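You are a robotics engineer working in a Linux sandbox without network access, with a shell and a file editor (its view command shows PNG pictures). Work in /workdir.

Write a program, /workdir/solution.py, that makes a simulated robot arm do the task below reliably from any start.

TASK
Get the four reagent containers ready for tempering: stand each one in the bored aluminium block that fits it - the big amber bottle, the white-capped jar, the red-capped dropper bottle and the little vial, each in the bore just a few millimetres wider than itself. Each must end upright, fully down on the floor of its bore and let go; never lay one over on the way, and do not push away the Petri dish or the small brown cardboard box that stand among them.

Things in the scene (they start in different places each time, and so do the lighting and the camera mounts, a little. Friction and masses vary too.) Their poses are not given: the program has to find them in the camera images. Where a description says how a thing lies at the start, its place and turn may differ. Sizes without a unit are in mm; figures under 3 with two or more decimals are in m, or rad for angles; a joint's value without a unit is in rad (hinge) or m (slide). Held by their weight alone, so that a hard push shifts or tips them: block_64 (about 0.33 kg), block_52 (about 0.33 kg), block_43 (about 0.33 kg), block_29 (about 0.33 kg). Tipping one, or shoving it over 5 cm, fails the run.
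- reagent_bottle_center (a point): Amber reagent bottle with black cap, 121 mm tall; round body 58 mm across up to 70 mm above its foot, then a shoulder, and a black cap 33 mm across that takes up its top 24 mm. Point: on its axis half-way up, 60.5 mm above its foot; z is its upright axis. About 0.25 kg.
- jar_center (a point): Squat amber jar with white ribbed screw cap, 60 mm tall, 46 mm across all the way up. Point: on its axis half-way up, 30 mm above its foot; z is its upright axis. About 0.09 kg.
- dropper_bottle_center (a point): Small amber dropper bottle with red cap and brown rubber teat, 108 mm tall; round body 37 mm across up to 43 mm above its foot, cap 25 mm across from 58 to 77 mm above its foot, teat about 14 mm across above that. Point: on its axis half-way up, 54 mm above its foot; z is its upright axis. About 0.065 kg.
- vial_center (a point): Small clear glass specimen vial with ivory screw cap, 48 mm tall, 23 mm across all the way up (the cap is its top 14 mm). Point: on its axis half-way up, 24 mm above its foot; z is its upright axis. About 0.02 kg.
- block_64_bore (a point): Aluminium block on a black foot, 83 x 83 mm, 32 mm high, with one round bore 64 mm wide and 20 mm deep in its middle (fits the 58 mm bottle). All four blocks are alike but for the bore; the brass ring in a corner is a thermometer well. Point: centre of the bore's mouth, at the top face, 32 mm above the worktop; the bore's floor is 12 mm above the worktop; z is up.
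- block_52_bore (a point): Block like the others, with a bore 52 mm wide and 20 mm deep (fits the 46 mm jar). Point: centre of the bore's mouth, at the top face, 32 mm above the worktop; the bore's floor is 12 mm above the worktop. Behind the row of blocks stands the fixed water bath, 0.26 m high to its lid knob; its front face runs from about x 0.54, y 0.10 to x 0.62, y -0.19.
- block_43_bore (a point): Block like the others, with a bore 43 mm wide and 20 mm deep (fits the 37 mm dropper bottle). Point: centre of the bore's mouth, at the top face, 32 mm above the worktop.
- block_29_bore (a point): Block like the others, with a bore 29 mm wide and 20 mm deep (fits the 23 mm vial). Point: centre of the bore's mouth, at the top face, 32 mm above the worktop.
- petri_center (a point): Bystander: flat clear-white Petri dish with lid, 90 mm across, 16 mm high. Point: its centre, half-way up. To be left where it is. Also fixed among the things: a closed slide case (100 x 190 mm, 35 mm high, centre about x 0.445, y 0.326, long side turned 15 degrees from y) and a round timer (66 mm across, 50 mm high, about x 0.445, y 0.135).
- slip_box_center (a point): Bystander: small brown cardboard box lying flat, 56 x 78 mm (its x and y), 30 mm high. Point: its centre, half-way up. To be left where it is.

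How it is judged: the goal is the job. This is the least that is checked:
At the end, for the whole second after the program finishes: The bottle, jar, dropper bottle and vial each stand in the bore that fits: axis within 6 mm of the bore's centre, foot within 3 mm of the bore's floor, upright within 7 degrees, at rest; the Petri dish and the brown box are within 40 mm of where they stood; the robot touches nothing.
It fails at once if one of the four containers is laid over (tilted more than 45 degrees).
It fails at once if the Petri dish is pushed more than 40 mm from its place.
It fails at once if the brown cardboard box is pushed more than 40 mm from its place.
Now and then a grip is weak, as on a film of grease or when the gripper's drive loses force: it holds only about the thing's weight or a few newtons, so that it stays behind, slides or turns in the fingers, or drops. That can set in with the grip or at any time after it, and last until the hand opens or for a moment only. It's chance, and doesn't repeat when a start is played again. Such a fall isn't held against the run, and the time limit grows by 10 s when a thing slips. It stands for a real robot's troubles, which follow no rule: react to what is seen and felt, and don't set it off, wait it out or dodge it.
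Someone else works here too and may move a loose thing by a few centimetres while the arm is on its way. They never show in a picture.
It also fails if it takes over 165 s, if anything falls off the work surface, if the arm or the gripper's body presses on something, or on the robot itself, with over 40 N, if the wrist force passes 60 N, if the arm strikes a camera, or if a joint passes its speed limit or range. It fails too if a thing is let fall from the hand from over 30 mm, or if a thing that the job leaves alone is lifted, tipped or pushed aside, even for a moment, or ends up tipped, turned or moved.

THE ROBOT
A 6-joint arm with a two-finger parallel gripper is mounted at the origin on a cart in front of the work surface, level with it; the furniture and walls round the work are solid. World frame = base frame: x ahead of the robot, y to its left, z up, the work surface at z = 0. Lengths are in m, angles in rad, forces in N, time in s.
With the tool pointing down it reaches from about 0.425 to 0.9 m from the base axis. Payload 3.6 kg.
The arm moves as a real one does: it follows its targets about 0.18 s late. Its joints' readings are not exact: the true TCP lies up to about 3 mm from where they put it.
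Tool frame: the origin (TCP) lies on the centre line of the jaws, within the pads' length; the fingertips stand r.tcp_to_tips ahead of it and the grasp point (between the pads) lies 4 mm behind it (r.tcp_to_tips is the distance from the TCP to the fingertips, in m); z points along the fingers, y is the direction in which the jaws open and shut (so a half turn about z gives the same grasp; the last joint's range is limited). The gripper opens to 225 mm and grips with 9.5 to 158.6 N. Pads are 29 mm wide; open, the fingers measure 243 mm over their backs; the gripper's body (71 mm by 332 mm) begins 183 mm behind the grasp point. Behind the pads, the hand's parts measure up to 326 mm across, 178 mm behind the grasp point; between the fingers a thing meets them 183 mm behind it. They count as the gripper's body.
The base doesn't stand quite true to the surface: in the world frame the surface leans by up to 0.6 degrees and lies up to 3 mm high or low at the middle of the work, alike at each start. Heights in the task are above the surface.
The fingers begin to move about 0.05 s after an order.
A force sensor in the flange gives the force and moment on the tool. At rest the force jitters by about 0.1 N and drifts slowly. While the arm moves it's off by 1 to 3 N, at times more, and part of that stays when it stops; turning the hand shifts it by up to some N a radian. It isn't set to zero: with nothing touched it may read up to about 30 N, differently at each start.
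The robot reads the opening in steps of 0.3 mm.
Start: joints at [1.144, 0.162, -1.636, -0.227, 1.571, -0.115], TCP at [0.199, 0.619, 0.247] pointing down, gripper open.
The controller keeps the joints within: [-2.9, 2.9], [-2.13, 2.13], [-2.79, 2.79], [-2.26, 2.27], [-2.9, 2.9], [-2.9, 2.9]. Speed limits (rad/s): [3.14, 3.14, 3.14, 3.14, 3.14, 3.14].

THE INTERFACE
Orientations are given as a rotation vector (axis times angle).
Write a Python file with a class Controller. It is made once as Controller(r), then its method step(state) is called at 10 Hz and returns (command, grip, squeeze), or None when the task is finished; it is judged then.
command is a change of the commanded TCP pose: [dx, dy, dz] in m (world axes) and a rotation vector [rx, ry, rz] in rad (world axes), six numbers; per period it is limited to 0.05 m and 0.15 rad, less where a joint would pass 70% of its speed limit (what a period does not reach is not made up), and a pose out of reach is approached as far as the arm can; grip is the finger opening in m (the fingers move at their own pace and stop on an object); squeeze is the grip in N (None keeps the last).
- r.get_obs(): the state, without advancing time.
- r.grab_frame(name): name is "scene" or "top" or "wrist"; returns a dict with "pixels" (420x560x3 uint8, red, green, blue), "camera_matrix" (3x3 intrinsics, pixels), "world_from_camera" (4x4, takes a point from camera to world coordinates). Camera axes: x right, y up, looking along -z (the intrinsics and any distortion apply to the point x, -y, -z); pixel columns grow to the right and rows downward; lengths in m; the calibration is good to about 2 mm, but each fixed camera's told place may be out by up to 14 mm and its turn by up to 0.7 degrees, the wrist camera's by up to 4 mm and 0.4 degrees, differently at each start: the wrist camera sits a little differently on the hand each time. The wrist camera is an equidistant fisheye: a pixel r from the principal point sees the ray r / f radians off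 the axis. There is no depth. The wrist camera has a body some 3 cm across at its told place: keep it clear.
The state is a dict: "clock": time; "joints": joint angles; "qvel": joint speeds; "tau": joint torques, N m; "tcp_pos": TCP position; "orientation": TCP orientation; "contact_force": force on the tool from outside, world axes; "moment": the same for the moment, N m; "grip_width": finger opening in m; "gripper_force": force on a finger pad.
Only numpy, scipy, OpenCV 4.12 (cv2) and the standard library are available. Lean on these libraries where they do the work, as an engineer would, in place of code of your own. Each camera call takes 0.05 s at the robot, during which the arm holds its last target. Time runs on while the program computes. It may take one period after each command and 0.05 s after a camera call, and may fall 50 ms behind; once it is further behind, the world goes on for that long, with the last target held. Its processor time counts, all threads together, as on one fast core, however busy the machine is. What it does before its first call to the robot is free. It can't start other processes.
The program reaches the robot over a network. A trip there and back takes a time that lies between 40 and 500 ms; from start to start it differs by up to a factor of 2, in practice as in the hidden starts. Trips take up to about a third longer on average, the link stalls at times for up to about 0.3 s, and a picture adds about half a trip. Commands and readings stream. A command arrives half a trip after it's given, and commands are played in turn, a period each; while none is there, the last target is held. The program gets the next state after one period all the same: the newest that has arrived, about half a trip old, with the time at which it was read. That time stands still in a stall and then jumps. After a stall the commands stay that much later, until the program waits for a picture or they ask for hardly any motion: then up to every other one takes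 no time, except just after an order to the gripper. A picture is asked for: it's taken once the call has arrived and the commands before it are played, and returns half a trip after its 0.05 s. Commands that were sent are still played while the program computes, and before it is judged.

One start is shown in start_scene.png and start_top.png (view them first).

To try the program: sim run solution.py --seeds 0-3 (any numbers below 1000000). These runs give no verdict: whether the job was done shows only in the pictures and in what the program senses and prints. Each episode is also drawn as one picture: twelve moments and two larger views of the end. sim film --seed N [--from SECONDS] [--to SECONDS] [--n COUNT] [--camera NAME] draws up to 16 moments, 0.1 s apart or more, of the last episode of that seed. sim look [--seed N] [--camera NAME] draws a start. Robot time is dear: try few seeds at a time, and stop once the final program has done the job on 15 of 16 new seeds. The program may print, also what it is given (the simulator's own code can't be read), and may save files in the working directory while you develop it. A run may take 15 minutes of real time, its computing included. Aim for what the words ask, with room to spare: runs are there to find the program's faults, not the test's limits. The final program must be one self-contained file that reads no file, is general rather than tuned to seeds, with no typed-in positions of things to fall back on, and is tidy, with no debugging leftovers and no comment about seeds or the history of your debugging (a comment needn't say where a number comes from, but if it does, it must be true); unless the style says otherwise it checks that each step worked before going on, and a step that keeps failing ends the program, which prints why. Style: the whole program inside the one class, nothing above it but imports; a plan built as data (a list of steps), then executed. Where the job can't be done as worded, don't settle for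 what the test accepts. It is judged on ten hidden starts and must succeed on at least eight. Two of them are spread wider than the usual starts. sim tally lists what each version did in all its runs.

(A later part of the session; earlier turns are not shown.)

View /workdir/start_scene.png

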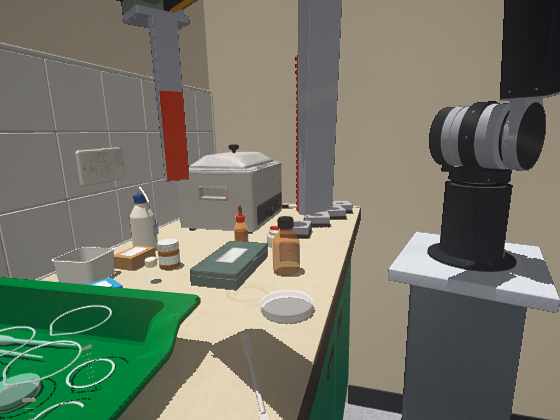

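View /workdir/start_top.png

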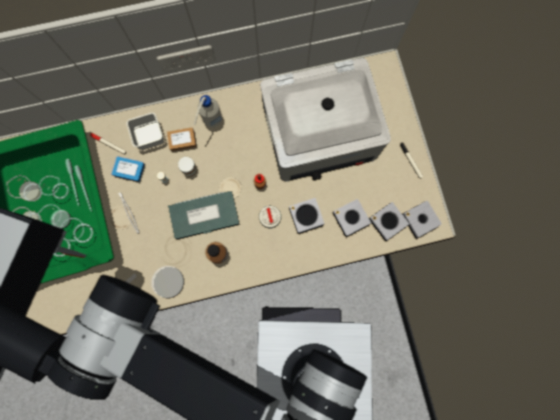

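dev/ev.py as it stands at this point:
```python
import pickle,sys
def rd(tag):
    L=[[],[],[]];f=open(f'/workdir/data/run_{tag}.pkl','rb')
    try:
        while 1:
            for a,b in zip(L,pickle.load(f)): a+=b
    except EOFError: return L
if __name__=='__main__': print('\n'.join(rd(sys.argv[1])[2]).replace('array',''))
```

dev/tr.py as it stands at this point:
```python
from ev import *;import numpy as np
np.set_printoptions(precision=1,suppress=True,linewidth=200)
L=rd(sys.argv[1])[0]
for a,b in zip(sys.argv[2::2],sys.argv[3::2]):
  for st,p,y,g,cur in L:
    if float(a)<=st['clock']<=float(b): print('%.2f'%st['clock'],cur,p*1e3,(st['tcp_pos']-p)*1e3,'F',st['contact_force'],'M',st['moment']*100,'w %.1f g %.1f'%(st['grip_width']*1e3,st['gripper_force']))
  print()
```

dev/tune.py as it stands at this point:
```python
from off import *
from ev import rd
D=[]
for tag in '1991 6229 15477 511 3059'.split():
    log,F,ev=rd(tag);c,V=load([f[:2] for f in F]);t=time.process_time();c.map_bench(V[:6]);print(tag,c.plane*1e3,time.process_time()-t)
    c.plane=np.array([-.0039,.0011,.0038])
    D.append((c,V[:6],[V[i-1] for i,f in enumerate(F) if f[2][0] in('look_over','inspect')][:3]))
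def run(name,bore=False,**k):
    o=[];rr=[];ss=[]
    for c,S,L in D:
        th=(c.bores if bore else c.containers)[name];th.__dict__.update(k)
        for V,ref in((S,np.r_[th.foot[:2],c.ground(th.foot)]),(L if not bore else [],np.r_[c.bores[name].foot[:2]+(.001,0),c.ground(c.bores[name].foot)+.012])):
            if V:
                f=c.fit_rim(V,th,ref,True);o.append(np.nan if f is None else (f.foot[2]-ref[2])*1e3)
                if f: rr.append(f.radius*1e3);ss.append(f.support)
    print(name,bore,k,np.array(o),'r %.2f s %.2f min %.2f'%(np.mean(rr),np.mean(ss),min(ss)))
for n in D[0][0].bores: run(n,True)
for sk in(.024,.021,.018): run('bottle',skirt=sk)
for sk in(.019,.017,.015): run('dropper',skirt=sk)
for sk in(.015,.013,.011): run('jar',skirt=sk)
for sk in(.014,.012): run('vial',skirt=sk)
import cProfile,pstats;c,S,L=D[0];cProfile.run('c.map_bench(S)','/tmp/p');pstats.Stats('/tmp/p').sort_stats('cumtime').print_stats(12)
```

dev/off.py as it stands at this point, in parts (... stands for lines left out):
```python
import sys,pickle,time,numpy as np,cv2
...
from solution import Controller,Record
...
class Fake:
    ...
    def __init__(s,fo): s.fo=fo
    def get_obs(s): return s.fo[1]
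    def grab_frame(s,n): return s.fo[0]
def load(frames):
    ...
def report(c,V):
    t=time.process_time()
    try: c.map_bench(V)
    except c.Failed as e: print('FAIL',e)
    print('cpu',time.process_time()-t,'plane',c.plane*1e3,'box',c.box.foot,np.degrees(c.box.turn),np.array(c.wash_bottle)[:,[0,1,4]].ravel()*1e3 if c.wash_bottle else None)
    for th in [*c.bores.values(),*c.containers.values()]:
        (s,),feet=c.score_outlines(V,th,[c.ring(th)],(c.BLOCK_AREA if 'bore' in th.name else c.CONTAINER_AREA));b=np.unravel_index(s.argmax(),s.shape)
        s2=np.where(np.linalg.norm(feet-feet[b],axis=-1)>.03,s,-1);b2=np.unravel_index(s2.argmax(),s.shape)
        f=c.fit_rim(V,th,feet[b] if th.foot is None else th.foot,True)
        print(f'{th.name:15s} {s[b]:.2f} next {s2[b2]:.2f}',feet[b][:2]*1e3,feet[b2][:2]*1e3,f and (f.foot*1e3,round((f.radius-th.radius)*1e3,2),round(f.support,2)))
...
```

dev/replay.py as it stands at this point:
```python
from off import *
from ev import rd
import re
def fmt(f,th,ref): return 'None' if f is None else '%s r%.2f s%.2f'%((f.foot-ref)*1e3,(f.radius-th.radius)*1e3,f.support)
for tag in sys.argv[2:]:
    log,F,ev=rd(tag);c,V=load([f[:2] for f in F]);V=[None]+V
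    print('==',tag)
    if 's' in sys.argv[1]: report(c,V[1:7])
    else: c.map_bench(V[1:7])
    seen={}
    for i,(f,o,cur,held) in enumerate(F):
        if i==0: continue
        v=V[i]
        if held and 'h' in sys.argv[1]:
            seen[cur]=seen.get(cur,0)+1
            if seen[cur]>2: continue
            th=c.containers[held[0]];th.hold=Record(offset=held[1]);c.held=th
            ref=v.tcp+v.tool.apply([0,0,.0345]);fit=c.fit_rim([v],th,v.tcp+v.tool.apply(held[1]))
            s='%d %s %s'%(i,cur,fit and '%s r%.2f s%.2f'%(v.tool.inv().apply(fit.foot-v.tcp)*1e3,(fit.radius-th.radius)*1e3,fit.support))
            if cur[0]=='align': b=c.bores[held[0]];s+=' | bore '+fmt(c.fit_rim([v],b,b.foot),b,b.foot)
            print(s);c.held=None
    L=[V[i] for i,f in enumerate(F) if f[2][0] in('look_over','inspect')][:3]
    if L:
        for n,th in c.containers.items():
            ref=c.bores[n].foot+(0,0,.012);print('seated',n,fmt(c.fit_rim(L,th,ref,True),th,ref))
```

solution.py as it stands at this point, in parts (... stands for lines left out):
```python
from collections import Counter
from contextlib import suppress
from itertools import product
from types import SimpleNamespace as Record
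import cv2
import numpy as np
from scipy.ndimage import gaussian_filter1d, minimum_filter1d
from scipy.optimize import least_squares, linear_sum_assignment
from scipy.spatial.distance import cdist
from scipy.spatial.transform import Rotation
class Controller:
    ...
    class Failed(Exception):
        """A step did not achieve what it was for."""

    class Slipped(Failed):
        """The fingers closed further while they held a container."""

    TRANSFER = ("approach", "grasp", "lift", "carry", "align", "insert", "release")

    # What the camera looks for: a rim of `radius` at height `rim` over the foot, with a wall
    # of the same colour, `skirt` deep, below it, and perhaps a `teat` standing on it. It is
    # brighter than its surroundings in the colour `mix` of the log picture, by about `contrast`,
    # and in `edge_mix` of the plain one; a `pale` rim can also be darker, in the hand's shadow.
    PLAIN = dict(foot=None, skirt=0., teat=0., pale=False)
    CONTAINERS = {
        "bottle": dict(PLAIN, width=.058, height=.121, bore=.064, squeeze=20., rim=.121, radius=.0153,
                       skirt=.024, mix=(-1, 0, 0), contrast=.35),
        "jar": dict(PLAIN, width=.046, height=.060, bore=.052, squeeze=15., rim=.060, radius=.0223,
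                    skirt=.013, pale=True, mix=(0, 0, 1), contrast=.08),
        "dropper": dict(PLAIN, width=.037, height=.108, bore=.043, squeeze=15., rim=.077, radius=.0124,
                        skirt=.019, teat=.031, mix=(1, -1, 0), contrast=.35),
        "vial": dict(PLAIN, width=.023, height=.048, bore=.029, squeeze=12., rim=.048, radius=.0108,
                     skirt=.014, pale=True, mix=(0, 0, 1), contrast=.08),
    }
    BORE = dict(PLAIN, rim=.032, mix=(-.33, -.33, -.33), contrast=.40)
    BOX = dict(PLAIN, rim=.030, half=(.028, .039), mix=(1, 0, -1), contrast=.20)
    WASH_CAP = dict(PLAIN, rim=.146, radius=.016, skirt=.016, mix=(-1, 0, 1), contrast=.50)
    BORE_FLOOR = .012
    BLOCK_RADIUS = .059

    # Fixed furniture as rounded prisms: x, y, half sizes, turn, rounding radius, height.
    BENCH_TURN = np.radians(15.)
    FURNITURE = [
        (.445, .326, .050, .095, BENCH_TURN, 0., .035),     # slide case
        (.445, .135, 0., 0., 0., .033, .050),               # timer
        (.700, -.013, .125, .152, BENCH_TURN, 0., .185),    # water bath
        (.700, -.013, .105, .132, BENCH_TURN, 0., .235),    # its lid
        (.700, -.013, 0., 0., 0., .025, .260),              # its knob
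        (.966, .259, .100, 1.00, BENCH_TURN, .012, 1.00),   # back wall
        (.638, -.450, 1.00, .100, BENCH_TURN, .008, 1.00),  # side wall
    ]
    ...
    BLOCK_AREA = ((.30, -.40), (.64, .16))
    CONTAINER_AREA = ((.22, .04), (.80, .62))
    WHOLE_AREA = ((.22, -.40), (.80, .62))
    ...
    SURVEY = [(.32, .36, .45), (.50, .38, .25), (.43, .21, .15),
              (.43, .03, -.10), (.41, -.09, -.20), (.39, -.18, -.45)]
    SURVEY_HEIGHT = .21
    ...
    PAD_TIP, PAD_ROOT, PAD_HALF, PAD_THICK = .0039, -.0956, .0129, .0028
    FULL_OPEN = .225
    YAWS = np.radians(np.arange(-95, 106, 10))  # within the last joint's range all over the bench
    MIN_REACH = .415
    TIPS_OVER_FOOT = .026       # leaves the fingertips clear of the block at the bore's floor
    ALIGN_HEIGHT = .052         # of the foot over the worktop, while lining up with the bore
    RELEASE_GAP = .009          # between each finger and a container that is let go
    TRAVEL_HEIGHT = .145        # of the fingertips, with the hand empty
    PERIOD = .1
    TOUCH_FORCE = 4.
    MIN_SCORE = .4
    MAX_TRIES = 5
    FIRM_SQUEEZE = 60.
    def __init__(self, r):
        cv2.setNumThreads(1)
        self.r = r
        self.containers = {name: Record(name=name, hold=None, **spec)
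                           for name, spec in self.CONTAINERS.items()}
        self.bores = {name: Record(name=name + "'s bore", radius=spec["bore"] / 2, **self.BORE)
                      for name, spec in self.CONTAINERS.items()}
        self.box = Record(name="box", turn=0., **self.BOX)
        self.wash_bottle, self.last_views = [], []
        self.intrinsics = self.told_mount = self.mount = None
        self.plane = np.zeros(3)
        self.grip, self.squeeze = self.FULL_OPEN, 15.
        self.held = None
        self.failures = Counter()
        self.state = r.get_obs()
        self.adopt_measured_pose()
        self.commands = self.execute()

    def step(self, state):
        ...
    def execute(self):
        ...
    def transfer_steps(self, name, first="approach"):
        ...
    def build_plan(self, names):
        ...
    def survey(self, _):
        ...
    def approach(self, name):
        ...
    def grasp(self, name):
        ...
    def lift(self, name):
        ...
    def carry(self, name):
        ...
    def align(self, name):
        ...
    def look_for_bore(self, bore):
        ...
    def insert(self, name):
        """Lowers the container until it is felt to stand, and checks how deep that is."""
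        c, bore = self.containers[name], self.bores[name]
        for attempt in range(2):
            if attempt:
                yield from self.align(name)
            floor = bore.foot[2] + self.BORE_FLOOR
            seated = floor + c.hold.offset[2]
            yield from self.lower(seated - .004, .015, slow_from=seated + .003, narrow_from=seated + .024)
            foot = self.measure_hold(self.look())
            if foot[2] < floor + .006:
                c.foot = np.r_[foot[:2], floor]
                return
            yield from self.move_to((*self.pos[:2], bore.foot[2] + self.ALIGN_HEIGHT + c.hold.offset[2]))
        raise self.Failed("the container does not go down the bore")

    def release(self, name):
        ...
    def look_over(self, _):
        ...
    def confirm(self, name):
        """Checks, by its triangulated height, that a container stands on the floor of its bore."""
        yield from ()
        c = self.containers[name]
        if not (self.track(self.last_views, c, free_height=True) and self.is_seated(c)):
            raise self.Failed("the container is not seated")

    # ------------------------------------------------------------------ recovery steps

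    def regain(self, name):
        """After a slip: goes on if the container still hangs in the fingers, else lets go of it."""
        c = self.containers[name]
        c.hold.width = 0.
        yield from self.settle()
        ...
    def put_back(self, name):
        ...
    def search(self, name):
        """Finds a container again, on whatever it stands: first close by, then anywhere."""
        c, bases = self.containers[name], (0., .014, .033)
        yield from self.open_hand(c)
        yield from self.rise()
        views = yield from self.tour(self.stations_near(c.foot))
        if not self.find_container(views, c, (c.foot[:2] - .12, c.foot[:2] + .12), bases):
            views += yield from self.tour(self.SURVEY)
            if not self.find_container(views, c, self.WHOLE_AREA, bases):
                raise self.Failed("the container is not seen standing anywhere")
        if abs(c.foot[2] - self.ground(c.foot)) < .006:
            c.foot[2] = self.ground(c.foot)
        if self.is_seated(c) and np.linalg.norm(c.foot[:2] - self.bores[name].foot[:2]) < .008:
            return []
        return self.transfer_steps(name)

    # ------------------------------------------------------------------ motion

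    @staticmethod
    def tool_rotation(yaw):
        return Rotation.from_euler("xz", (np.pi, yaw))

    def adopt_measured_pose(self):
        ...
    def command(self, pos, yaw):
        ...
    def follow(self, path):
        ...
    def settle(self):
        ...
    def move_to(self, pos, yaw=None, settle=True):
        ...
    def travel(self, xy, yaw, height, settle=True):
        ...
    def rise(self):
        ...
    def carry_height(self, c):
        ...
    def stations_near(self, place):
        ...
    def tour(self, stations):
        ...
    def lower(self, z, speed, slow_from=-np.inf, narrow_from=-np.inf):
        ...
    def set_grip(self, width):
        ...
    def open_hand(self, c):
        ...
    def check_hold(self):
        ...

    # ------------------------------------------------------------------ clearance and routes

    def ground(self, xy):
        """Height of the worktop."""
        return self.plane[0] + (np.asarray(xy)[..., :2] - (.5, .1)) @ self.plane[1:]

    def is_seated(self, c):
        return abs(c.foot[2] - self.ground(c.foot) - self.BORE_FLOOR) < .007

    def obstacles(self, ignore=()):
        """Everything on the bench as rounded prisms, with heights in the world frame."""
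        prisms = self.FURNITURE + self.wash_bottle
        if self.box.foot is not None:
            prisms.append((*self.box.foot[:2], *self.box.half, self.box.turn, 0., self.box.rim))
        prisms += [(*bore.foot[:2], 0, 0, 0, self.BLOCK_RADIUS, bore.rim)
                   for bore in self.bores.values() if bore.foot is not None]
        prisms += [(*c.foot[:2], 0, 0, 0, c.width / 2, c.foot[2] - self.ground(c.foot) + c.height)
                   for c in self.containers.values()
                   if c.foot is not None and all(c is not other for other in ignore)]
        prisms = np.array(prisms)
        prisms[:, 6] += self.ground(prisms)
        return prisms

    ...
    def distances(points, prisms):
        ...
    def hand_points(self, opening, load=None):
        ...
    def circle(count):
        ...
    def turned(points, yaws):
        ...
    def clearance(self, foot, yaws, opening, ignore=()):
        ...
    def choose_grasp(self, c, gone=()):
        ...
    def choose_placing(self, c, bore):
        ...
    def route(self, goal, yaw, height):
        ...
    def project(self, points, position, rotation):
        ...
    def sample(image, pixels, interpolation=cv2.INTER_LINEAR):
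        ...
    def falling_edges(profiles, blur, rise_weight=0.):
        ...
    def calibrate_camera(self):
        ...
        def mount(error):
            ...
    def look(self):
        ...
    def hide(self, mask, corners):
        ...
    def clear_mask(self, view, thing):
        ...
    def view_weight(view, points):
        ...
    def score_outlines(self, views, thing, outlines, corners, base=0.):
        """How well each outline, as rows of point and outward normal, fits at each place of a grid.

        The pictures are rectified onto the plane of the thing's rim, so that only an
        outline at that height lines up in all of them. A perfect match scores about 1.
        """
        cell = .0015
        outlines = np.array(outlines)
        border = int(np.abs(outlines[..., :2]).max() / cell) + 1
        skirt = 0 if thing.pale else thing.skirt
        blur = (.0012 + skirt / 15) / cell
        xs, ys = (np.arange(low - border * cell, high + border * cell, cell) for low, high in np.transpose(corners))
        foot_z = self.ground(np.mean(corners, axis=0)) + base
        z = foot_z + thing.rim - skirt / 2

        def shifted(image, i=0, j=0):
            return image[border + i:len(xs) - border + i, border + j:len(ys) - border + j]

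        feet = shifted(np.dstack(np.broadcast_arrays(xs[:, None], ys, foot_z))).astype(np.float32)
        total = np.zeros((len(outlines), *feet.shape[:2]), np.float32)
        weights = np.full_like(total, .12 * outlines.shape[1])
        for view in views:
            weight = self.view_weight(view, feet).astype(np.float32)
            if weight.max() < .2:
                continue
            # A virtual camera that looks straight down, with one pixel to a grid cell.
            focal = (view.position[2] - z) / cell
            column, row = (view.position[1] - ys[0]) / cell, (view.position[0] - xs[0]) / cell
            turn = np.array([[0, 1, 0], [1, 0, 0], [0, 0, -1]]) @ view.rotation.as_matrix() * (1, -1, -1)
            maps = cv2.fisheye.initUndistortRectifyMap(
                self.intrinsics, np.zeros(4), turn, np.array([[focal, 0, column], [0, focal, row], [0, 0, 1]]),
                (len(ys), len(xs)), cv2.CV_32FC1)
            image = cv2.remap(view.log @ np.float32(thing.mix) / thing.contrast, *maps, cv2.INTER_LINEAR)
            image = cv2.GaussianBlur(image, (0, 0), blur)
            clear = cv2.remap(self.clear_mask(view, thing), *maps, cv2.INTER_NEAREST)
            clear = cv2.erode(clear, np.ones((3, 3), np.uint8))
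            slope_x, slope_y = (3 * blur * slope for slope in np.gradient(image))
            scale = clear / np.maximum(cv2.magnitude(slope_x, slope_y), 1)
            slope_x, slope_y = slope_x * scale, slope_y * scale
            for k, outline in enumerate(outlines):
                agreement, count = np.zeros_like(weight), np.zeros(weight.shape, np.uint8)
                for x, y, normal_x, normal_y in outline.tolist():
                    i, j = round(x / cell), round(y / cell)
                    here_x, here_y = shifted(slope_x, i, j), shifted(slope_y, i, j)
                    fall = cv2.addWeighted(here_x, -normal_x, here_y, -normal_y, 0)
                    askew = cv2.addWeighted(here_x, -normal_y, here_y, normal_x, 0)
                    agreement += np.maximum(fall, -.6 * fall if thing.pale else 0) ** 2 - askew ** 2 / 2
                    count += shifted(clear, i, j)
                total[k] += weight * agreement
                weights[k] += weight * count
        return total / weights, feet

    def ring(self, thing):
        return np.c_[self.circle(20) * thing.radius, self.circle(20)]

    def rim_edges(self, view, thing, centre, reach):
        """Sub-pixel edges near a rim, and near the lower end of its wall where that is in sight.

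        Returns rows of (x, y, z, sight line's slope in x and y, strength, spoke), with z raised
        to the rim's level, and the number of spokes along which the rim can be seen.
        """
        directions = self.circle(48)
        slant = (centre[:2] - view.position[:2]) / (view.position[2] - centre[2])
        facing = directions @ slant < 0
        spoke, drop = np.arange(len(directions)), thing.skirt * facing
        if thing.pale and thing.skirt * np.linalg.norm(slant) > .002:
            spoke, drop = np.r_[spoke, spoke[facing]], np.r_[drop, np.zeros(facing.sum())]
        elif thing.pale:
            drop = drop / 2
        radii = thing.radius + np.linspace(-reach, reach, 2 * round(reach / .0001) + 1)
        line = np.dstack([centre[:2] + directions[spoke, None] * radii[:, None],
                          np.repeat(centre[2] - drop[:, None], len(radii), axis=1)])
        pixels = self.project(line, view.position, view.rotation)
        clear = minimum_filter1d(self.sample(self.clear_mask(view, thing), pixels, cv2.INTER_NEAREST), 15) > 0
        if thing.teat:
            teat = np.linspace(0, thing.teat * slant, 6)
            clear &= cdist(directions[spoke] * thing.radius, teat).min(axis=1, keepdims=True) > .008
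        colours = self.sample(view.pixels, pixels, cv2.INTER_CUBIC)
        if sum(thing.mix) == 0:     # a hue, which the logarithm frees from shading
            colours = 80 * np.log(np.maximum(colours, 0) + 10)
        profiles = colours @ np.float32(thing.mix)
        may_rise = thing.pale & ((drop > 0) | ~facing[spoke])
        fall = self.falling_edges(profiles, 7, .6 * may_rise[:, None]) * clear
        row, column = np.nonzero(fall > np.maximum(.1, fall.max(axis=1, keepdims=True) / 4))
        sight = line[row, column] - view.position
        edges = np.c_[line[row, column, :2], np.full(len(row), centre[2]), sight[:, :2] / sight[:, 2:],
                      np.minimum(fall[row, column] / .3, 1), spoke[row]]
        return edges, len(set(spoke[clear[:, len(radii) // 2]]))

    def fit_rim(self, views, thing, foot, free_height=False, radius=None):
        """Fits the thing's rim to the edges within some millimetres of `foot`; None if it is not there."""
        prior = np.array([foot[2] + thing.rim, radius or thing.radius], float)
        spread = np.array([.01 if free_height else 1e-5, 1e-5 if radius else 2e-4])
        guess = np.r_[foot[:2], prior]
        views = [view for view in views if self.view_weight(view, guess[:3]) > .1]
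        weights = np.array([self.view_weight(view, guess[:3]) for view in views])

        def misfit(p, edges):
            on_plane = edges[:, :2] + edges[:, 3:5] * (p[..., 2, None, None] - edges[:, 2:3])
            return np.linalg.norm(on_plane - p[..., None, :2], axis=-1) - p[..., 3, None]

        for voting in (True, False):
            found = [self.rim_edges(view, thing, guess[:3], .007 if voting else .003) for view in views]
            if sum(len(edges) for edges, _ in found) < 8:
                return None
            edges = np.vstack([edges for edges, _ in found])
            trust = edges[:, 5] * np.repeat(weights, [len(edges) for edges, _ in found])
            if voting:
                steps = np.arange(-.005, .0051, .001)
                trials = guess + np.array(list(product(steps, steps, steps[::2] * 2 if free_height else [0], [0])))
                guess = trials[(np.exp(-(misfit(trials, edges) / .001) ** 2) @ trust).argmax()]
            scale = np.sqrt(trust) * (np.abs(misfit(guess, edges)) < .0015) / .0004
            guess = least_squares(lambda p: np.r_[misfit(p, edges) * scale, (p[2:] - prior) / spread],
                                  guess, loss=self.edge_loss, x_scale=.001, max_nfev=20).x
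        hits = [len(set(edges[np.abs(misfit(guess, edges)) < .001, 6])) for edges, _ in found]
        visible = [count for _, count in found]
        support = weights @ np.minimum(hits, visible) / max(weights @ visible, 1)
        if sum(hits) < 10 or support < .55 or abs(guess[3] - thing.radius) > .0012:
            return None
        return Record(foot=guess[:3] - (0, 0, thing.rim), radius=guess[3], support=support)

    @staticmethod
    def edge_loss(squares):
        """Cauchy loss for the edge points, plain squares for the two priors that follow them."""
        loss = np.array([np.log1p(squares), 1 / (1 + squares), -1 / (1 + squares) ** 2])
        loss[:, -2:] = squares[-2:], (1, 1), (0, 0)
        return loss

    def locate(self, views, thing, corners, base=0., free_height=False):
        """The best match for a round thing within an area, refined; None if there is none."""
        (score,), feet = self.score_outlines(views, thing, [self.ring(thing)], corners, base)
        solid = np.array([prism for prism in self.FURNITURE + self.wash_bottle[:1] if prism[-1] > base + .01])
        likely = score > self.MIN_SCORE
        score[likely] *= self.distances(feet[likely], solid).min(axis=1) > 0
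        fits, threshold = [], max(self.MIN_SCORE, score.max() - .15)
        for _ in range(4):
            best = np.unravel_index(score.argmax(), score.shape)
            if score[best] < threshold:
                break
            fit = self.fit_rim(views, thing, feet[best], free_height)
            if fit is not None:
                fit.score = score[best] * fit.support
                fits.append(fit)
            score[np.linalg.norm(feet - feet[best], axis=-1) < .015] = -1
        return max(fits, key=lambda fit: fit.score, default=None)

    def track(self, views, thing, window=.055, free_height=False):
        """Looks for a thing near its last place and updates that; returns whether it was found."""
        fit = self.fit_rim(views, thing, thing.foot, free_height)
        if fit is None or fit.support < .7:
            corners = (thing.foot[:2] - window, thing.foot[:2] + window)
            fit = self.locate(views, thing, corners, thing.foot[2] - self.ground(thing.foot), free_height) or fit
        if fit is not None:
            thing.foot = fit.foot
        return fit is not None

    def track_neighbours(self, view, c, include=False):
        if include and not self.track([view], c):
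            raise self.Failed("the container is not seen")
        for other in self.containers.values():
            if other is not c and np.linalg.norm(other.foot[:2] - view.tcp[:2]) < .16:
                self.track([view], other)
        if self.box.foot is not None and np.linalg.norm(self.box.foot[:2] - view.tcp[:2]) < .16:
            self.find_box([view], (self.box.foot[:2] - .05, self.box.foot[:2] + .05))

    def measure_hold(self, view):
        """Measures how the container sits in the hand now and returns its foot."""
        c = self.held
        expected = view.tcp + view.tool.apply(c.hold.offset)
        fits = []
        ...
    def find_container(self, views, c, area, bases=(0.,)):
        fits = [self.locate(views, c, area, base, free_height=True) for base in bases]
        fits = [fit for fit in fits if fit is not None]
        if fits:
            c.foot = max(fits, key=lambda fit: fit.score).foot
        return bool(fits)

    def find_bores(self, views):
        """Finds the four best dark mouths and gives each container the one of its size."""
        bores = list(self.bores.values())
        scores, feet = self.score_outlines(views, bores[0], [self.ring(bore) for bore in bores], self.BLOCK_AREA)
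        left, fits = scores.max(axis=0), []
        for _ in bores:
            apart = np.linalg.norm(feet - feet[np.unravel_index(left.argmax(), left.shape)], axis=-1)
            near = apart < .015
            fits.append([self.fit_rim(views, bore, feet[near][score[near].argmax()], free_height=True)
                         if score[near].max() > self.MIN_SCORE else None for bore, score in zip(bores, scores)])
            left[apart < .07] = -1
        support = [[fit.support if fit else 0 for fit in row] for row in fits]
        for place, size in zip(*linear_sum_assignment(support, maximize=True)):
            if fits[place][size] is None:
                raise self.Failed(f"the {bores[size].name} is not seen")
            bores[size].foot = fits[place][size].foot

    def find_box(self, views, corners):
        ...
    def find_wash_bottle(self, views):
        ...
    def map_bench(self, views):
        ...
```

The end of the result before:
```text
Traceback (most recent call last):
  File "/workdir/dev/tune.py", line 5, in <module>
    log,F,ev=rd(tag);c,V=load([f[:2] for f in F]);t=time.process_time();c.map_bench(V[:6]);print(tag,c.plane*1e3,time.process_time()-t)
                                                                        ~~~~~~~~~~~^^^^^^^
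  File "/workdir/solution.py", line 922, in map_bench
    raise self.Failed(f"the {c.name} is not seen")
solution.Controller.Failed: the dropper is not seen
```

```bash
cd /workdir; wc solution.py; grep -o "def [a-z_]*" solution.py | sort | uniq -d; cat > dev/d2.py <<'E'
from off import *
from ev import rd
log,F,ev=rd('1991');c,V=load([f[:2] for f in F]);d=c.containers['dropper']
ims=[]
for i,p in [(k,(.6568,.2125,.074)) for k in range(4)]+[(k,(.4697,-.0025,.085)) for k in(41,42,43)]+[(35,(.6568,.2125,.074))]:
    v=V[i];e,n=c.rim_edges(v,d,np.array(p),.007);q=c.project(np.array([p]),v.position,v.rotation)[0].round().astype(int)
    im=cv2.resize(cv2.getRectSubPix(v.pixels[...,::-1].astype('u1'),(51,51),tuple(q.astype(float))),None,fx=8,fy=8,interpolation=2)
    for z in(0,.019):
      for x in c.project(np.c_[c.circle(40)*.0124+p[:2],np.full(40,p[2]-z)],v.position,v.rotation): cv2.circle(im,tuple(((x-q+25.5)*8).astype(int).tolist()),1,(255,255,0),-1)
    print(i,n,len(e),np.round((np.linalg.norm(e[:,:2]-p[:2],axis=1)-.0124)*1e3,1)[::3]);ims.append(im)
cv2.imwrite('/workdir/m.png',np.vstack([np.hstack(ims[:4]),np.hstack(ims[4:])]))
E
python3 dev/d2.py
```

View /workdir/m.png

```text
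  930  5583 50273 solution.py
0 37 65 [ 0.5  0.9 -6.3 -6.1 -6.  -6.4 -6.7 -6.7 -2.5 -2.  -6.  -0.7 -1.8 -2.5 -0.   5.8  4.8 -2.3 -2.5 -2.3 -2.5 -2.2]
1 37 68 [ 1.3 -0.5  5.5  5.9  6.5 -5.4 -1.  -6.2 -2.9 -1.9 -6.2 -6.3 -6.3 -1.7  0.3  6.   5.1  4.4  3.  -3.6 -1.7 -1.2  1. ]
2 38 48 [-0.5 -0.   0.8  5.1 -0.5 -1.5 -2.6 -3.2 -0.1 -2.9 -2.2  6.1 -0.8  3.5 -0.7 -1.1]
3 37 62 [-3.2  1.1  2.1  2.3  0.6 -1.2 -4.2 -5.7  0.7 -5.4 -1.5 -1.2 -6.2 -5.  -5.9 -3.7 -4.  -4.5  2.6 -2.5 -3.1]
41 44 56 [ 0.3 -0.1 -0.   0.1  5.9  0.3  5.7  0.8  0.7  0.2 -0.2 -0.1  0.4  1.3  2.   1.   6.1  0.6  0.5]
42 38 47 [-0.5  4.3  0.3 -0.2  0.3  0.7  1.2  0.4  6.1 -1.  -1.5 -2.5 -2.5 -2.   6.3 -1. ]
43 15 20 [-2.  -0.9 -0.8 -3.  -2.6  4.4 -2. ]
35 37 47 [ 0.3  4.7  0.9 -0.5 -1.1 -0.6  0.1  0.6  5.1 -0.1 -0.6 -2.1 -0.5 -2.2 -0.8  0.1]
```

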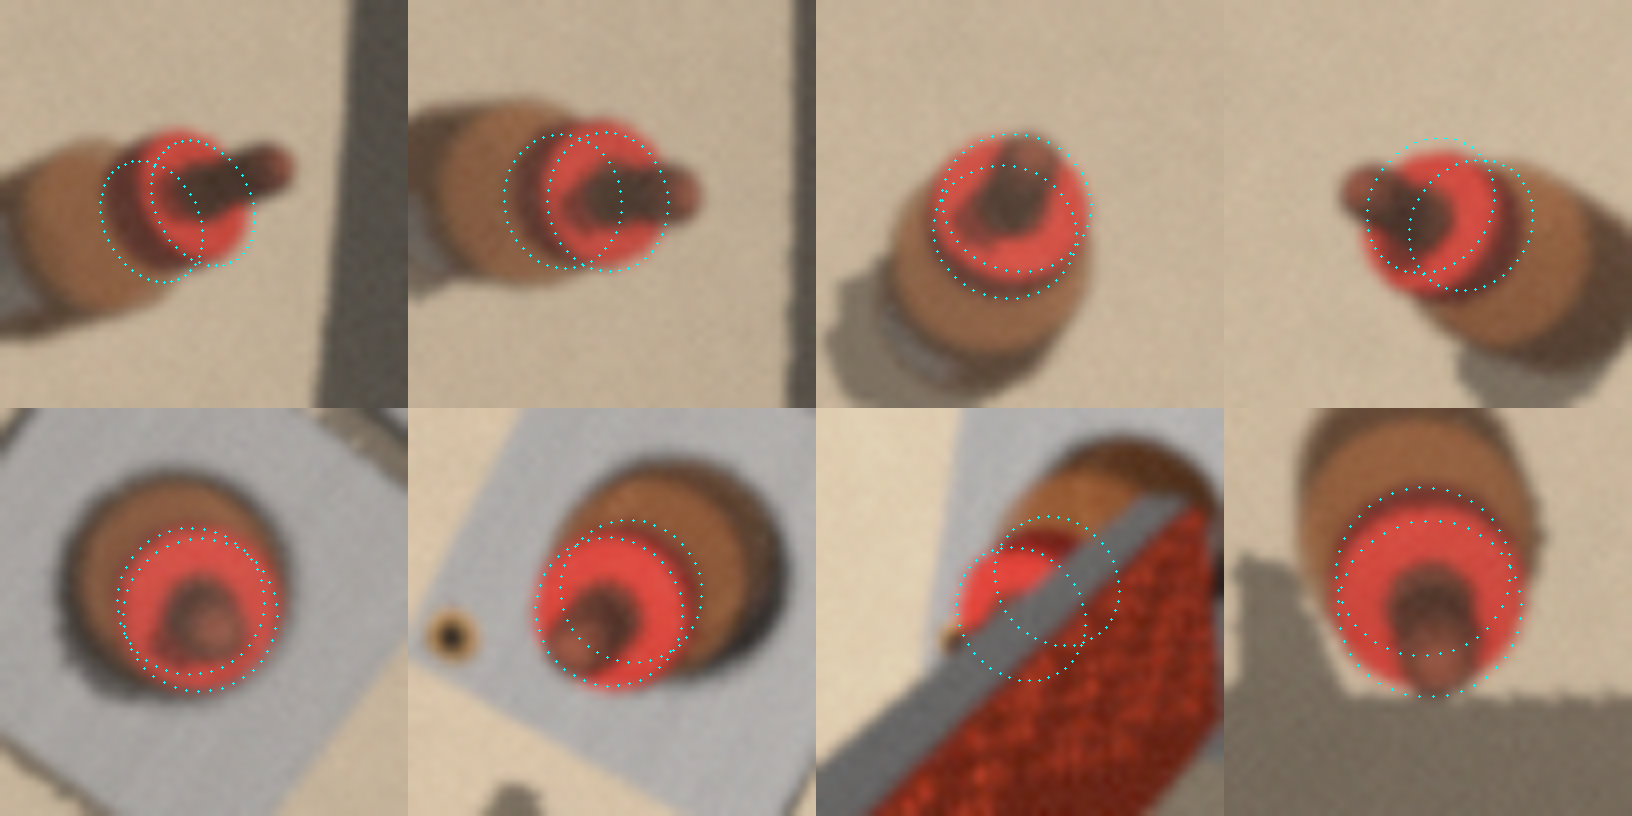

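```bash
cd /workdir; python3 - <<'E'
exec(open('dev/ed.py').read())
cut("        spoke, drop = np.arange","        radii = thing.radius",'''        spoke, drop = np.arange(len(directions)), thing.skirt * facing
        if thing.bright_top and thing.skirt * np.linalg.norm(slant) > .002:
            spoke, drop = np.r_[spoke, spoke[facing]], np.r_[drop, np.zeros(facing.sum())]
        elif thing.bright_top:
            drop = drop / 2
''')
cut("        colours = self.sample(view.pixels","        may_rise","        profiles = self.sample(view.pixels, pixels, cv2.INTER_CUBIC) @ np.float32(thing.mix)\n")
rep("np.minimum(fall[row, column] / .3, 1), spoke[row]]","strength, spoke[row]]")
rep("        sight = line[row, column]","        strength = np.minimum(fall[row, column] / .3, 1) * np.where(thing.bright_top & (drop[row] == thing.skirt), .5, 1)\n        sight = line[row, column]")
rep("teat=0., pale=False","teat=0., bright_top=False, pale=False")
rep("pale=True","bright_top=True, pale=True")
rep("teat=.031,","teat=.031, bright_top=True,")
rep("skirt = 0 if thing.pale else","skirt = 0 if thing.bright_top else")
save()
E
python3 dev/tune.py | cut -c1-170
```

```text
1991 [-4.   0.6  4.9] 4.645117677
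Traceback (most recent call last):
  File "/workdir/dev/tune.py", line 5, in <module>
    log,F,ev=rd(tag);c,V=load([f[:2] for f in F]);t=time.process_time();c.map_bench(V[:6]);print(tag,c.plane*1e3,time.process_time()-t)
                                                                        ~~~~~~~~~~~^^^^^^^
  File "/workdir/solution.py", line 916, in map_bench
    self.find_bores(views)
    ~~~~~~~~~~~~~~~^^^^^^^
  File "/workdir/solution.py", line 878, in find_bores
    raise self.Failed(f"the {bores[size].name} is not seen")
solution.Controller.Failed: the jar's bore is not seen
```

```bash
cd /workdir; cat > dev/d3.py <<'E'
from off import *
from ev import rd
log,F,ev=rd('6229');c,V=load([f[:2] for f in F[:7]]);ims=[]
for n,p in(('jar',(.4748,.0263,.027)),('vial',(.4745,-.077,.027))):
  d=c.bores[n]
  for i in(2,3,4,5):
    v=V[i];e,_=c.rim_edges(v,d,np.array(p),.007);q=c.project(np.array([p]),v.position,v.rotation)[0].round().astype(int)
    im=cv2.resize(cv2.getRectSubPix(np.clip(v.pixels[...,::-1]*1.3,0,255).astype('u1'),(51,51),tuple(q.astype(float))),None,fx=8,fy=8,interpolation=2)
    for x in c.project(np.c_[c.circle(40)*d.radius+p[:2],np.full(40,p[2])],v.position,v.rotation): cv2.circle(im,tuple(((x-q+25.5)*8).astype(int).tolist()),1,(255,255,0),-1)
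    for x in c.project(e[:,:3],v.position,v.rotation): cv2.circle(im,tuple(((x-q+25.5)*8).astype(int).tolist()),2,(0,0,255),-1)
    ims.append(im)
cv2.imwrite('/workdir/m.png',np.vstack([np.hstack(ims[:4]),np.hstack(ims[4:])]))
E
python3 dev/d3.py
```

View /workdir/m.png

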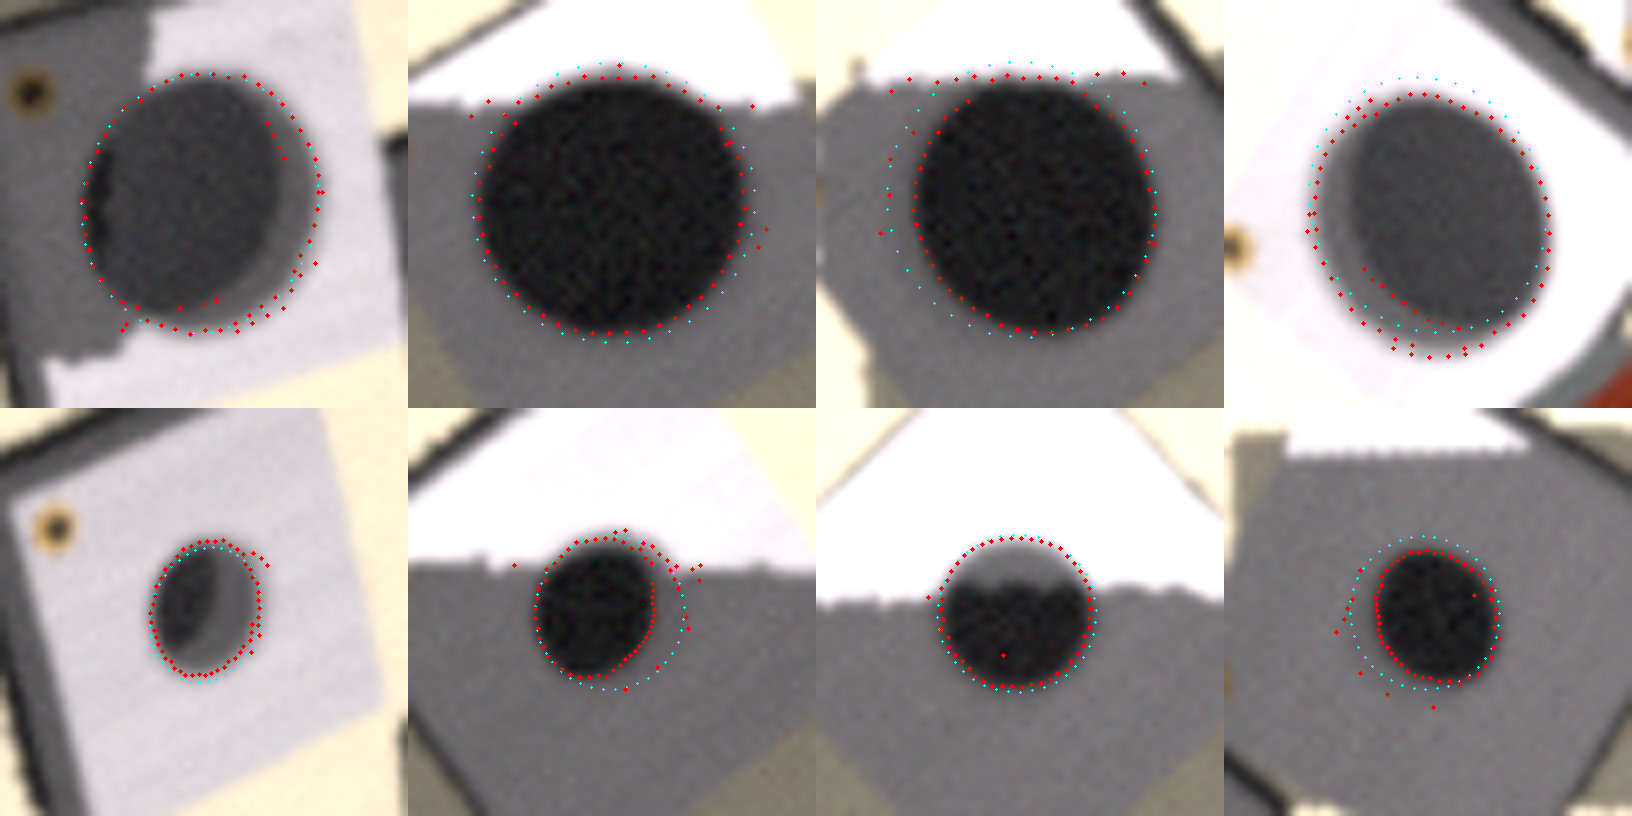

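```bash
cd /workdir; python3 - <<'E'
exec(open('dev/ed.py').read())
cut("    # What the camera looks for","    BORE_FLOOR",'''    # What the camera looks for: a rim of `radius` at height `rim` over the foot, with a wall
    # that runs `wall` down from it. Inside, it is brighter in the colour `mix` than outside, by
    # a log ratio of about `contrast`. `flags`:
    #   solid:  top and wall look alike, so only their common outline shows
    #   pale:   in the hand's shadow it may also be darker than what lies behind it
    #   hollow: the wall is seen on the far side, not the near one
    #   teat:   the dropper's teat hides a part of the rim
    CONTAINERS = {
        "bottle": dict(width=.058, height=.121, bore=.064, squeeze=20., rim=.121, radius=.0152,
                       wall=.024, mix=(-1, 0, 0), contrast=.35, flags={"solid"}),
        "jar": dict(width=.046, height=.060, bore=.052, squeeze=15., rim=.060, radius=.0221,
                    wall=.013, mix=(0, 0, 1), contrast=.08, flags={"pale"}),
        "dropper": dict(width=.037, height=.108, bore=.043, squeeze=15., rim=.077, radius=.0124,
                        wall=.019, mix=(1, -1, 0), contrast=.35, flags={"teat"}),
        "vial": dict(width=.023, height=.048, bore=.029, squeeze=12., rim=.048, radius=.0108,
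                     wall=.014, mix=(0, 0, 1), contrast=.08, flags={"pale"}),
    }
    BORE = dict(rim=.032, wall=.020, mix=(-.33, -.33, -.33), contrast=.40, flags={"hollow"})
    BOX = dict(rim=.030, half=(.028, .039), mix=(1, 0, -1), contrast=.20, flags=set())
    WASH_CAP = dict(rim=.146, radius=.016, wall=.016, mix=(-1, 0, 1), contrast=.50, flags={"solid"})
''')
rep("name=name, hold","name=name, foot=None, hold");rep('''bore", radius''','''bore", foot=None, radius''');rep('"box",','"box", foot=None,')
cut("        skirt = 0 if thing.bright_top","        xs, ys =",'''        wall = thing.wall if "solid" in thing.flags else 0
        blur = (.0012 + wall / 15) / cell
        reversed_weight = .6 * ("pale" in thing.flags)
''')
rep("thing.rim - skirt / 2","thing.rim - wall / 2")
rep("-.6 * fall if thing.pale else 0","-reversed_weight * fall")
cut("    def rim_edges(","    def track_neighbours",'''    def rim_edges(self, view, thing, centre, reach):
        """Sub-pixel edges along spokes across a rim, and across the foot of its wall where that shows.

        Returns their places as if they lay at the rim's height, their strengths, their spokes'
        numbers, and the number of spokes that the hand does not hide.
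        """
        directions = self.circle(48)
        slant = (centre[:2] - view.position[:2]) / (view.position[2] - centre[2])
        walled = (directions @ slant < 0) != ("hollow" in thing.flags)
        spoke, drop, weight = np.arange(len(directions)), thing.wall * walled, np.ones(len(directions))
        if "solid" not in thing.flags:
            if thing.wall * np.linalg.norm(slant) > .002:
                spoke, drop = np.r_[spoke, spoke[walled]], np.r_[np.zeros(len(spoke)), drop[walled]]
                weight = np.where(drop > 0, .6, 1)
            else:
                drop = drop / 2
        radii = thing.radius + np.linspace(-reach, reach, 2 * round(reach / .0001) + 1)
        line = np.dstack([centre[:2] + directions[spoke, None] * radii[:, None],
                          np.repeat(centre[2] - drop[:, None], len(radii), axis=1)])
        pixels = self.project(line, view.position, view.rotation)
        clear = minimum_filter1d(self.sample(self.clear_mask(view, thing), pixels, cv2.INTER_NEAREST), 15) > 0
        if "teat" in thing.flags:
            teat = np.linspace(0, (thing.height - thing.rim) * slant, 6)
            clear &= cdist(directions[spoke] * thing.radius, teat).min(axis=1, keepdims=True) > .008
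        profiles = self.sample(view.pixels, pixels, cv2.INTER_CUBIC) @ np.float32(thing.mix)
        may_rise = ("pale" in thing.flags) & ((drop > 0) | ~walled[spoke])
        fall = self.falling_edges(profiles, 7, .6 * may_rise[:, None]) * clear
        row, column = np.nonzero(fall > np.maximum(.1, fall.max(axis=1, keepdims=True) / 4))
        strength = weight[row] * np.minimum(fall[row, column] / .3, 1)
        return line[row, column, :2], strength, spoke[row], len(set(spoke[clear[:, len(radii) // 2]]))

    def fit_rim(self, view, thing, foot, radius=None):
        """Fits the thing's rim within some millimetres of `foot`, at that height; None if it is not there."""
        expected, spread = (radius, 1e-5) if radius else (thing.radius, 2e-4)
        centre, found_radius = np.array(foot[:2], float), expected
        for voting in (True, False):
            edges, strength, spokes, visible = self.rim_edges(
                view, thing, np.r_[centre, foot[2] + thing.rim], .008 if voting else .003)
            if len(edges) < 10:
                return None
            if voting:
                trials = centre + np.array(list(product(np.linspace(-.006, .006, 17), repeat=2)))
                votes = np.exp(-((cdist(trials, edges) - expected) / .001) ** 2) @ strength
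                centre = trials[votes.argmax()]

            def misfit(p):
                return np.linalg.norm(edges - p[:2], axis=1) - p[2]

            guess = np.r_[centre, found_radius]
            scale = np.sqrt(strength) * (np.abs(misfit(guess)) < .0015) / .0004
            fit = least_squares(lambda p: np.r_[misfit(p) * scale, (p[2] - expected) / spread],
                                guess, loss=self.edge_loss, x_scale=.001, max_nfev=10).x
            centre, found_radius = fit[:2], fit[2]
        hits = len(set(spokes[np.abs(misfit(fit)) < .001]))
        if hits < max(10, .55 * visible) or abs(found_radius - thing.radius) > .0012:
            return None
        return Record(foot=np.r_[centre, foot[2]], radius=found_radius, support=min(hits / max(visible, 1), 1))

    @staticmethod
    def edge_loss(squares):
        """Cauchy loss for the edge points, a plain square for the prior that follows them."""
        loss = np.array([np.log1p(squares), 1 / (1 + squares), -1 / (1 + squares) ** 2])
        loss[:, -1] = squares[-1], 1, 0
        return loss

    def triangulate(self, views, thing, foot):
        """Fits the rim in the three best views and meets their lines of sight; None if they fail."""
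        rim = foot + (0, 0, thing.rim)
        ranked = sorted(views, key=lambda view: -self.view_weight(view, rim))[:4]
        fits = [(view, self.fit_rim(view, thing, foot)) for view in ranked if self.view_weight(view, rim) > .1]
        fits = [(view, fit) for view, fit in fits if fit is not None][:3]
        if len(fits) < 2:
            return None
        seen = np.array([fit.foot[:2] for _, fit in fits])
        slant = np.array([(rim - view.position)[:2] / (rim - view.position)[2] for view, _ in fits])
        trust = np.array([[self.view_weight(view, rim) ** .5] for view, _ in fits]) / .001
        x, y, up = least_squares(lambda p: np.r_[((seen + slant * p[2] - p[:2]) * trust).ravel(), p[2] / .02],
                                 np.r_[foot[:2], 0], loss="soft_l1", x_scale=.001).x
        return Record(foot=np.array([x, y, foot[2] + up]), support=sum(fit.support for _, fit in fits) / 3)

    def locate(self, views, thing, corners, base=0.):
        """The best match for a round thing within an area, refined; None if there is none."""
        (score,), feet = self.score_outlines(views, thing, [self.ring(thing)], corners, base)
        solid = np.array([prism for prism in self.FURNITURE + self.wash_bottle[:1] if prism[-1] > base + .01])
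        likely = score > self.MIN_SCORE
        score[likely] *= self.distances(feet[likely], solid).min(axis=1) > 0
        fits, threshold = [], max(self.MIN_SCORE, score.max() - .15)
        for _ in range(4):
            best = np.unravel_index(score.argmax(), score.shape)
            if score[best] < threshold:
                break
            foot = feet[best].astype(float)
            fit = self.triangulate(views, thing, foot) if len(views) > 1 else self.fit_rim(views[0], thing, foot)
            if fit is not None:
                fit.score = score[best] * fit.support
                fits.append(fit)
            score[np.linalg.norm(feet - feet[best], axis=-1) < .015] = -1
        return max(fits, key=lambda fit: fit.score, default=None)

    def track(self, view, thing, window=.055):
        """Looks for a thing near its last place and updates that; returns whether it was found."""
        fit = self.fit_rim(view, thing, thing.foot)
        if fit is None or fit.support < .75:
            corners = (thing.foot[:2] - window, thing.foot[:2] + window)
            fit = self.locate([view], thing, corners, thing.foot[2] - self.ground(thing.foot)) or fit
        if fit is not None:
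            thing.foot = fit.foot
        return fit is not None

''')
import re
s=re.sub(r"self\.(track|fit_rim)\(\[(view|self\.look\(\))\]",r"self.\1(\2",s)
rep("area, base, free_height=True)","area, base)")
rep("self.fit_rim(views, bore, feet[near][score[near].argmax()], free_height=True)","self.triangulate(views, bore, feet[near][score[near].argmax()].astype(float))")
cut('''        """Checks, by its triangulated''',"    # ------------------------------------------------------------------ recovery",'''        """Checks, by its triangulated place, that a container stands on the floor of its bore."""
        yield from ()
        c = self.containers[name]
        fit = self.triangulate(self.last_views, c, c.foot)
        if fit is None or not self.is_seated(name, fit.foot):
            raise self.Failed("the container is not seated")

''')
cut("        if abs(c.foot[2] - self.ground(c.foot)) < .006:","    # ------------------------------------------------------------------ motion",'''        if self.is_seated(name, c.foot):
            c.foot[2] = self.bores[name].foot[2] + self.BORE_FLOOR
            return []
        c.foot[2] = self.support_under(c)
        return self.transfer_steps(name)

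''')
cut("    def is_seated(","    def obstacles(",'''    def is_seated(self, name, foot):
        """Whether a foot is over the middle of its bore and nearer to the floor than to the mouth."""
        offset = foot - self.bores[name].foot
        return np.linalg.norm(offset[:2]) < .007 and abs(offset[2] - self.BORE_FLOOR) < .010

    def support_under(self, c):
        """The height of the known surface that a container stands on, else its measured one."""
        levels = [0., self.FURNITURE[0][-1]]
        for bore in self.bores.values():
            apart = np.linalg.norm(c.foot[:2] - bore.foot[:2])
            if apart < bore.radius - c.width / 2 + .003:
                levels = [self.BORE_FLOOR]
            elif apart < self.BLOCK_RADIUS:
                levels = [bore.rim]
        nearest = min(self.ground(c.foot) + np.array(levels), key=lambda level: abs(level - c.foot[2]))
        return nearest if abs(nearest - c.foot[2]) < .010 else c.foot[2]

''')
rep("if foot[2] < floor + .006:","if foot[2] < floor + .010:")
save()
w=open('dev/wrap.txt').read();open('dev/wrap.txt','w').write(w)
t=open('dev/tune.py').read().replace("c.fit_rim(V,th,ref,True)","c.triangulate(V,th,ref)").replace("rr.append(f.radius*1e3);","rr.append(0);").replace("skirt","wall");open('dev/tune.py','w').write(t)
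t=open('dev/off.py').read().replace("c.fit_rim(V,th,feet[b] if th.foot is None else th.foot,True)","c.triangulate(V,th,feet[b].astype(float))").replace("round((f.radius-th.radius)*1e3,2),","");open('dev/off.py','w').write(t)
t=open('dev/replay.py').read().replace("fit_rim([v]","fit_rim(v").replace("fmt(c.fit_rim(L,th,ref,True),th,ref)","(lambda f:f and (f.foot-ref)*1e3)(c.triangulate(L,th,ref))");open('dev/replay.py','w').write(t)
E
python3 dev/tune.py | cut -c1-170
```

```text
1991 [-3.7 -4.5  2.4] 4.350360895
6229 [-3.5  6.2  3.2] 4.5808300540000015
15477 [-4.1 -3.1  2.2] 4.452485501000002
511 [-3.5 -0.8  0.3] 4.599456884999999
3059 [-3.8  4.6  2.4] 5.118999878999997
bottle True {} [ 0.4 -1.7 -0.2  2.   0.3] r 0.00 s 0.96 min 0.88
jar True {} [ 0.5  0.4 -0.2 -0.6  0.3] r 0.00 s 0.96 min 0.92
dropper True {} [ 1.1 -0.6  0.5  0.4 -0.3] r 0.00 s 0.98 min 0.96
vial True {} [ 0.2  1.5  1.3  1.4 -0.2] r 0.00 s 0.98 min 0.97
bottle False {'wall': 0.024} [-0.7  1.2 -0.1 -0.7  1.5  0.1  1.9 -0.9  1.3] r 0.00 s 0.85 min 0.74
bottle False {'wall': 0.021} [-1.9 -0.5 -0.3 -1.1 -1.3 -0.9 -1.1 -2.1 -1.3] r 0.00 s 0.98 min 0.94
bottle False {'wall': 0.018} [-3.1 -2.  -1.7 -2.5 -2.6 -2.3 -2.4 -3.3 -2.6] r 0.00 s 0.99 min 0.97
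dropper False {'wall': 0.019} [-0.9 -0.9 -1.6 -3.2 -0.8 -3.5 -1.8 -1.6 -2.4] r 0.00 s 0.92 min 0.65
dropper False {'wall': 0.017} [-0.9  0.9 -1.6 -3.2 -0.5 -3.4 -1.9 -1.7 -2.4] r 0.00 s 0.92 min 0.63
dropper False {'wall': 0.015} [-0.9 -0.2 -1.5 -3.2 -0.5 -3.3 -1.8 -1.7 -2.4] r 0.00 s 0.92 min 0.65
jar False {'wall': 0.015} [-1.1  0.4 -0.9  0.   0.4 -1.  -0.2 -0.9  1.7] r 0.00 s 0.91 min 0.65
jar False {'wall': 0.013} [-1.1  0.3 -0.8 -0.   0.2 -1.1  0.4 -0.7  2.2] r 0.00 s 0.91 min 0.65
jar False {'wall': 0.011} [-1.1  0.2 -0.8  0.  -0.  -1.2  0.6 -0.5  6.4] r 0.00 s 0.92 min 0.65
vial False {'wall': 0.014} [-0.7  1.7  0.6  1.1 -0.4  0.9  1.5  1.6  0.2] r 0.00 s 0.92 min 0.63
vial False {'wall': 0.012} [-0.4  1.9  0.4  0.9 -0.6  0.3  1.4  1.4  0.1] r 0.00 s 0.93 min 0.63
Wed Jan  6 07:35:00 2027    /tmp/p

         310799 function calls (310266 primitive calls) in 4.502 seconds

   Ordered by: cumulative time
   List reduced from 287 to 12 due to restriction <12>

   ncalls  tottime  percall  cumtime  percall filename:lineno(function)
        1    0.000    0.000    4.502    4.502 {built-in method builtins.exec}
        1    0.000    0.000    4.502    4.502 <string>:1(<module>)
        1    0.000    0.000    4.502    4.502 /workdir/solution.py:942(map_bench)
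        7    1.511    0.216    3.286    0.469 /workdir/solution.py:689(score_outlines)
        4    0.000    0.000    1.621    0.405 /workdir/solution.py:885(find_container)
        4    0.015    0.004    1.621    0.405 /workdir/solution.py:825(locate)
        1    0.000    0.000    1.344    1.344 /workdir/solution.py:909(find_box)
       10    0.002    0.000    1.104    0.110 /workdir/solution.py:810(triangulate)
        1    0.011    0.011    1.095    1.095 /workdir/solution.py:892(find_bores)
       36    0.019    0.001    1.047    0.029 /workdir/solution.py:776(fit_rim)
```

```bash
cd /workdir; python3 dev/tr.py 6229 18.1 19.8 | cut -c1-60,110-; python3 dev/tr.py 15477 17.0 18.4 | cut -c1-60,110-; python3 - <<'E'
import sys;sys.path.insert(0,'dev')
from ev import rd
import numpy as np
for t in '6229 15477 511 3059'.split():
    L=rd(t)[0];print(t,[(round(s['clock'],1),c[0],round(s['gripper_force'],1),round(s['grip_width']*1e3,1)) for s,p,y,g,c in L if c[0] in('carry','align','insert') and not 11<s['gripper_force']<21][:20])
    print(np.sort(np.diff([s['clock'] for s,*_ in L]))[[0,5,20,-60,-20]])
E
```

```text
18.16 ('lift', 'dropper') [319.6 362.   34.5] [ 0.2  0.2 -1. 15.0
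18.45 ('lift', 'dropper') [319.6 362.   39.6] [ 0.2  0.2 -7. 3.2
18.55 ('lift', 'dropper') [319.6 362.   44.8] [  0.3   0.2 -4 g 3.2
18.65 ('lift', 'dropper') [319.6 362.   47.1] [ -0.3  -0.2 -4 g 3.1
18.75 ('lift', 'dropper') [319.6 362.   47.1] [ -3.2  -2.7 -6 g 3.1
18.85 ('lift', 'dropper') [319.6 362.   47.1] [-2.6 -2.1 -8. 3.2
18.95 ('lift', 'dropper') [319.6 362.   47.1] [-1.2 -1.1 -3.3 g 3.2
19.05 ('lift', 'dropper') [319.6 362.   47.1] [-0.4 -0.4 -1.2 g 3.1
19.15 ('put_back', 'dropper') [319.6 362.   45.1] [0. 0. 2.]g 3.2
19.43 ('put_back', 'dropper') [319.6 362.   44.1] [0.2 0.1 3.8 g 3.2
19.53 ('put_back', 'dropper') [319.6 362.   43.1] [0.2 0.1 4.8 g 3.2
19.63 ('put_back', 'dropper') [319.6 362.   42.1] [0.2 0.1 5.8 g 3.2
19.73 ('put_back', 'dropper') [319.6 362.   41.1] [1.5 1.2 7.2 g 3.2

17.03 ('grasp', 'bottle') [612.2 235.7  30.9] [0.3 0.1 0.6]  20.0
17.12 ('lift', 'bottle') [612.2 235.7  33.2] [ 0.2  0.1 -1.8 g 20.0
17.40 ('lift', 'bottle') [612.2 235.7  38.4] [ 0.2  0.1 -6.9 g 20.0
17.51 ('lift', 'bottle') [612.2 235.7  43.5] [  0.3   0.1 -17.3 g 20.0
17.61 ('lift', 'bottle') [612.2 235.7  45.9] [  0.2   0.1 -1w 57.3 g 20.0
17.70 ('lift', 'bottle') [612.2 235.7  45.9] [ -2.8  -0.7 -17.3 g 20.0
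17.81 ('lift', 'bottle') [612.2 235.7  45.9] [ -4.1  -1.  -17.3 g 20.0
17.91 ('lift', 'bottle') [612.2 235.7  45.9] [-2.1 -0.5 -4.7 g 20.0
18.01 ('lift', 'bottle') [612.2 235.7  45.9] [-1.  -0.2 -1.9 g 20.0
18.10 ('put_back', 'bottle') [612.2 235.7  43.9] [-0.6 -0.1 57.3 g 20.0
18.37 ('put_back', 'bottle') [612.2 235.7  42.9] [-0.   0.1 57.3 g 20.0

6229 []
[0.     0.0083 0.0916 0.2833 0.2917]
15477 []
[0.     0.     0.0916 0.2667 0.275 ]
511 []
[0.     0.0834 0.0917 0.1083 0.2834]
3059 []
[0.     0.0916 0.1    0.1    0.2333]
```

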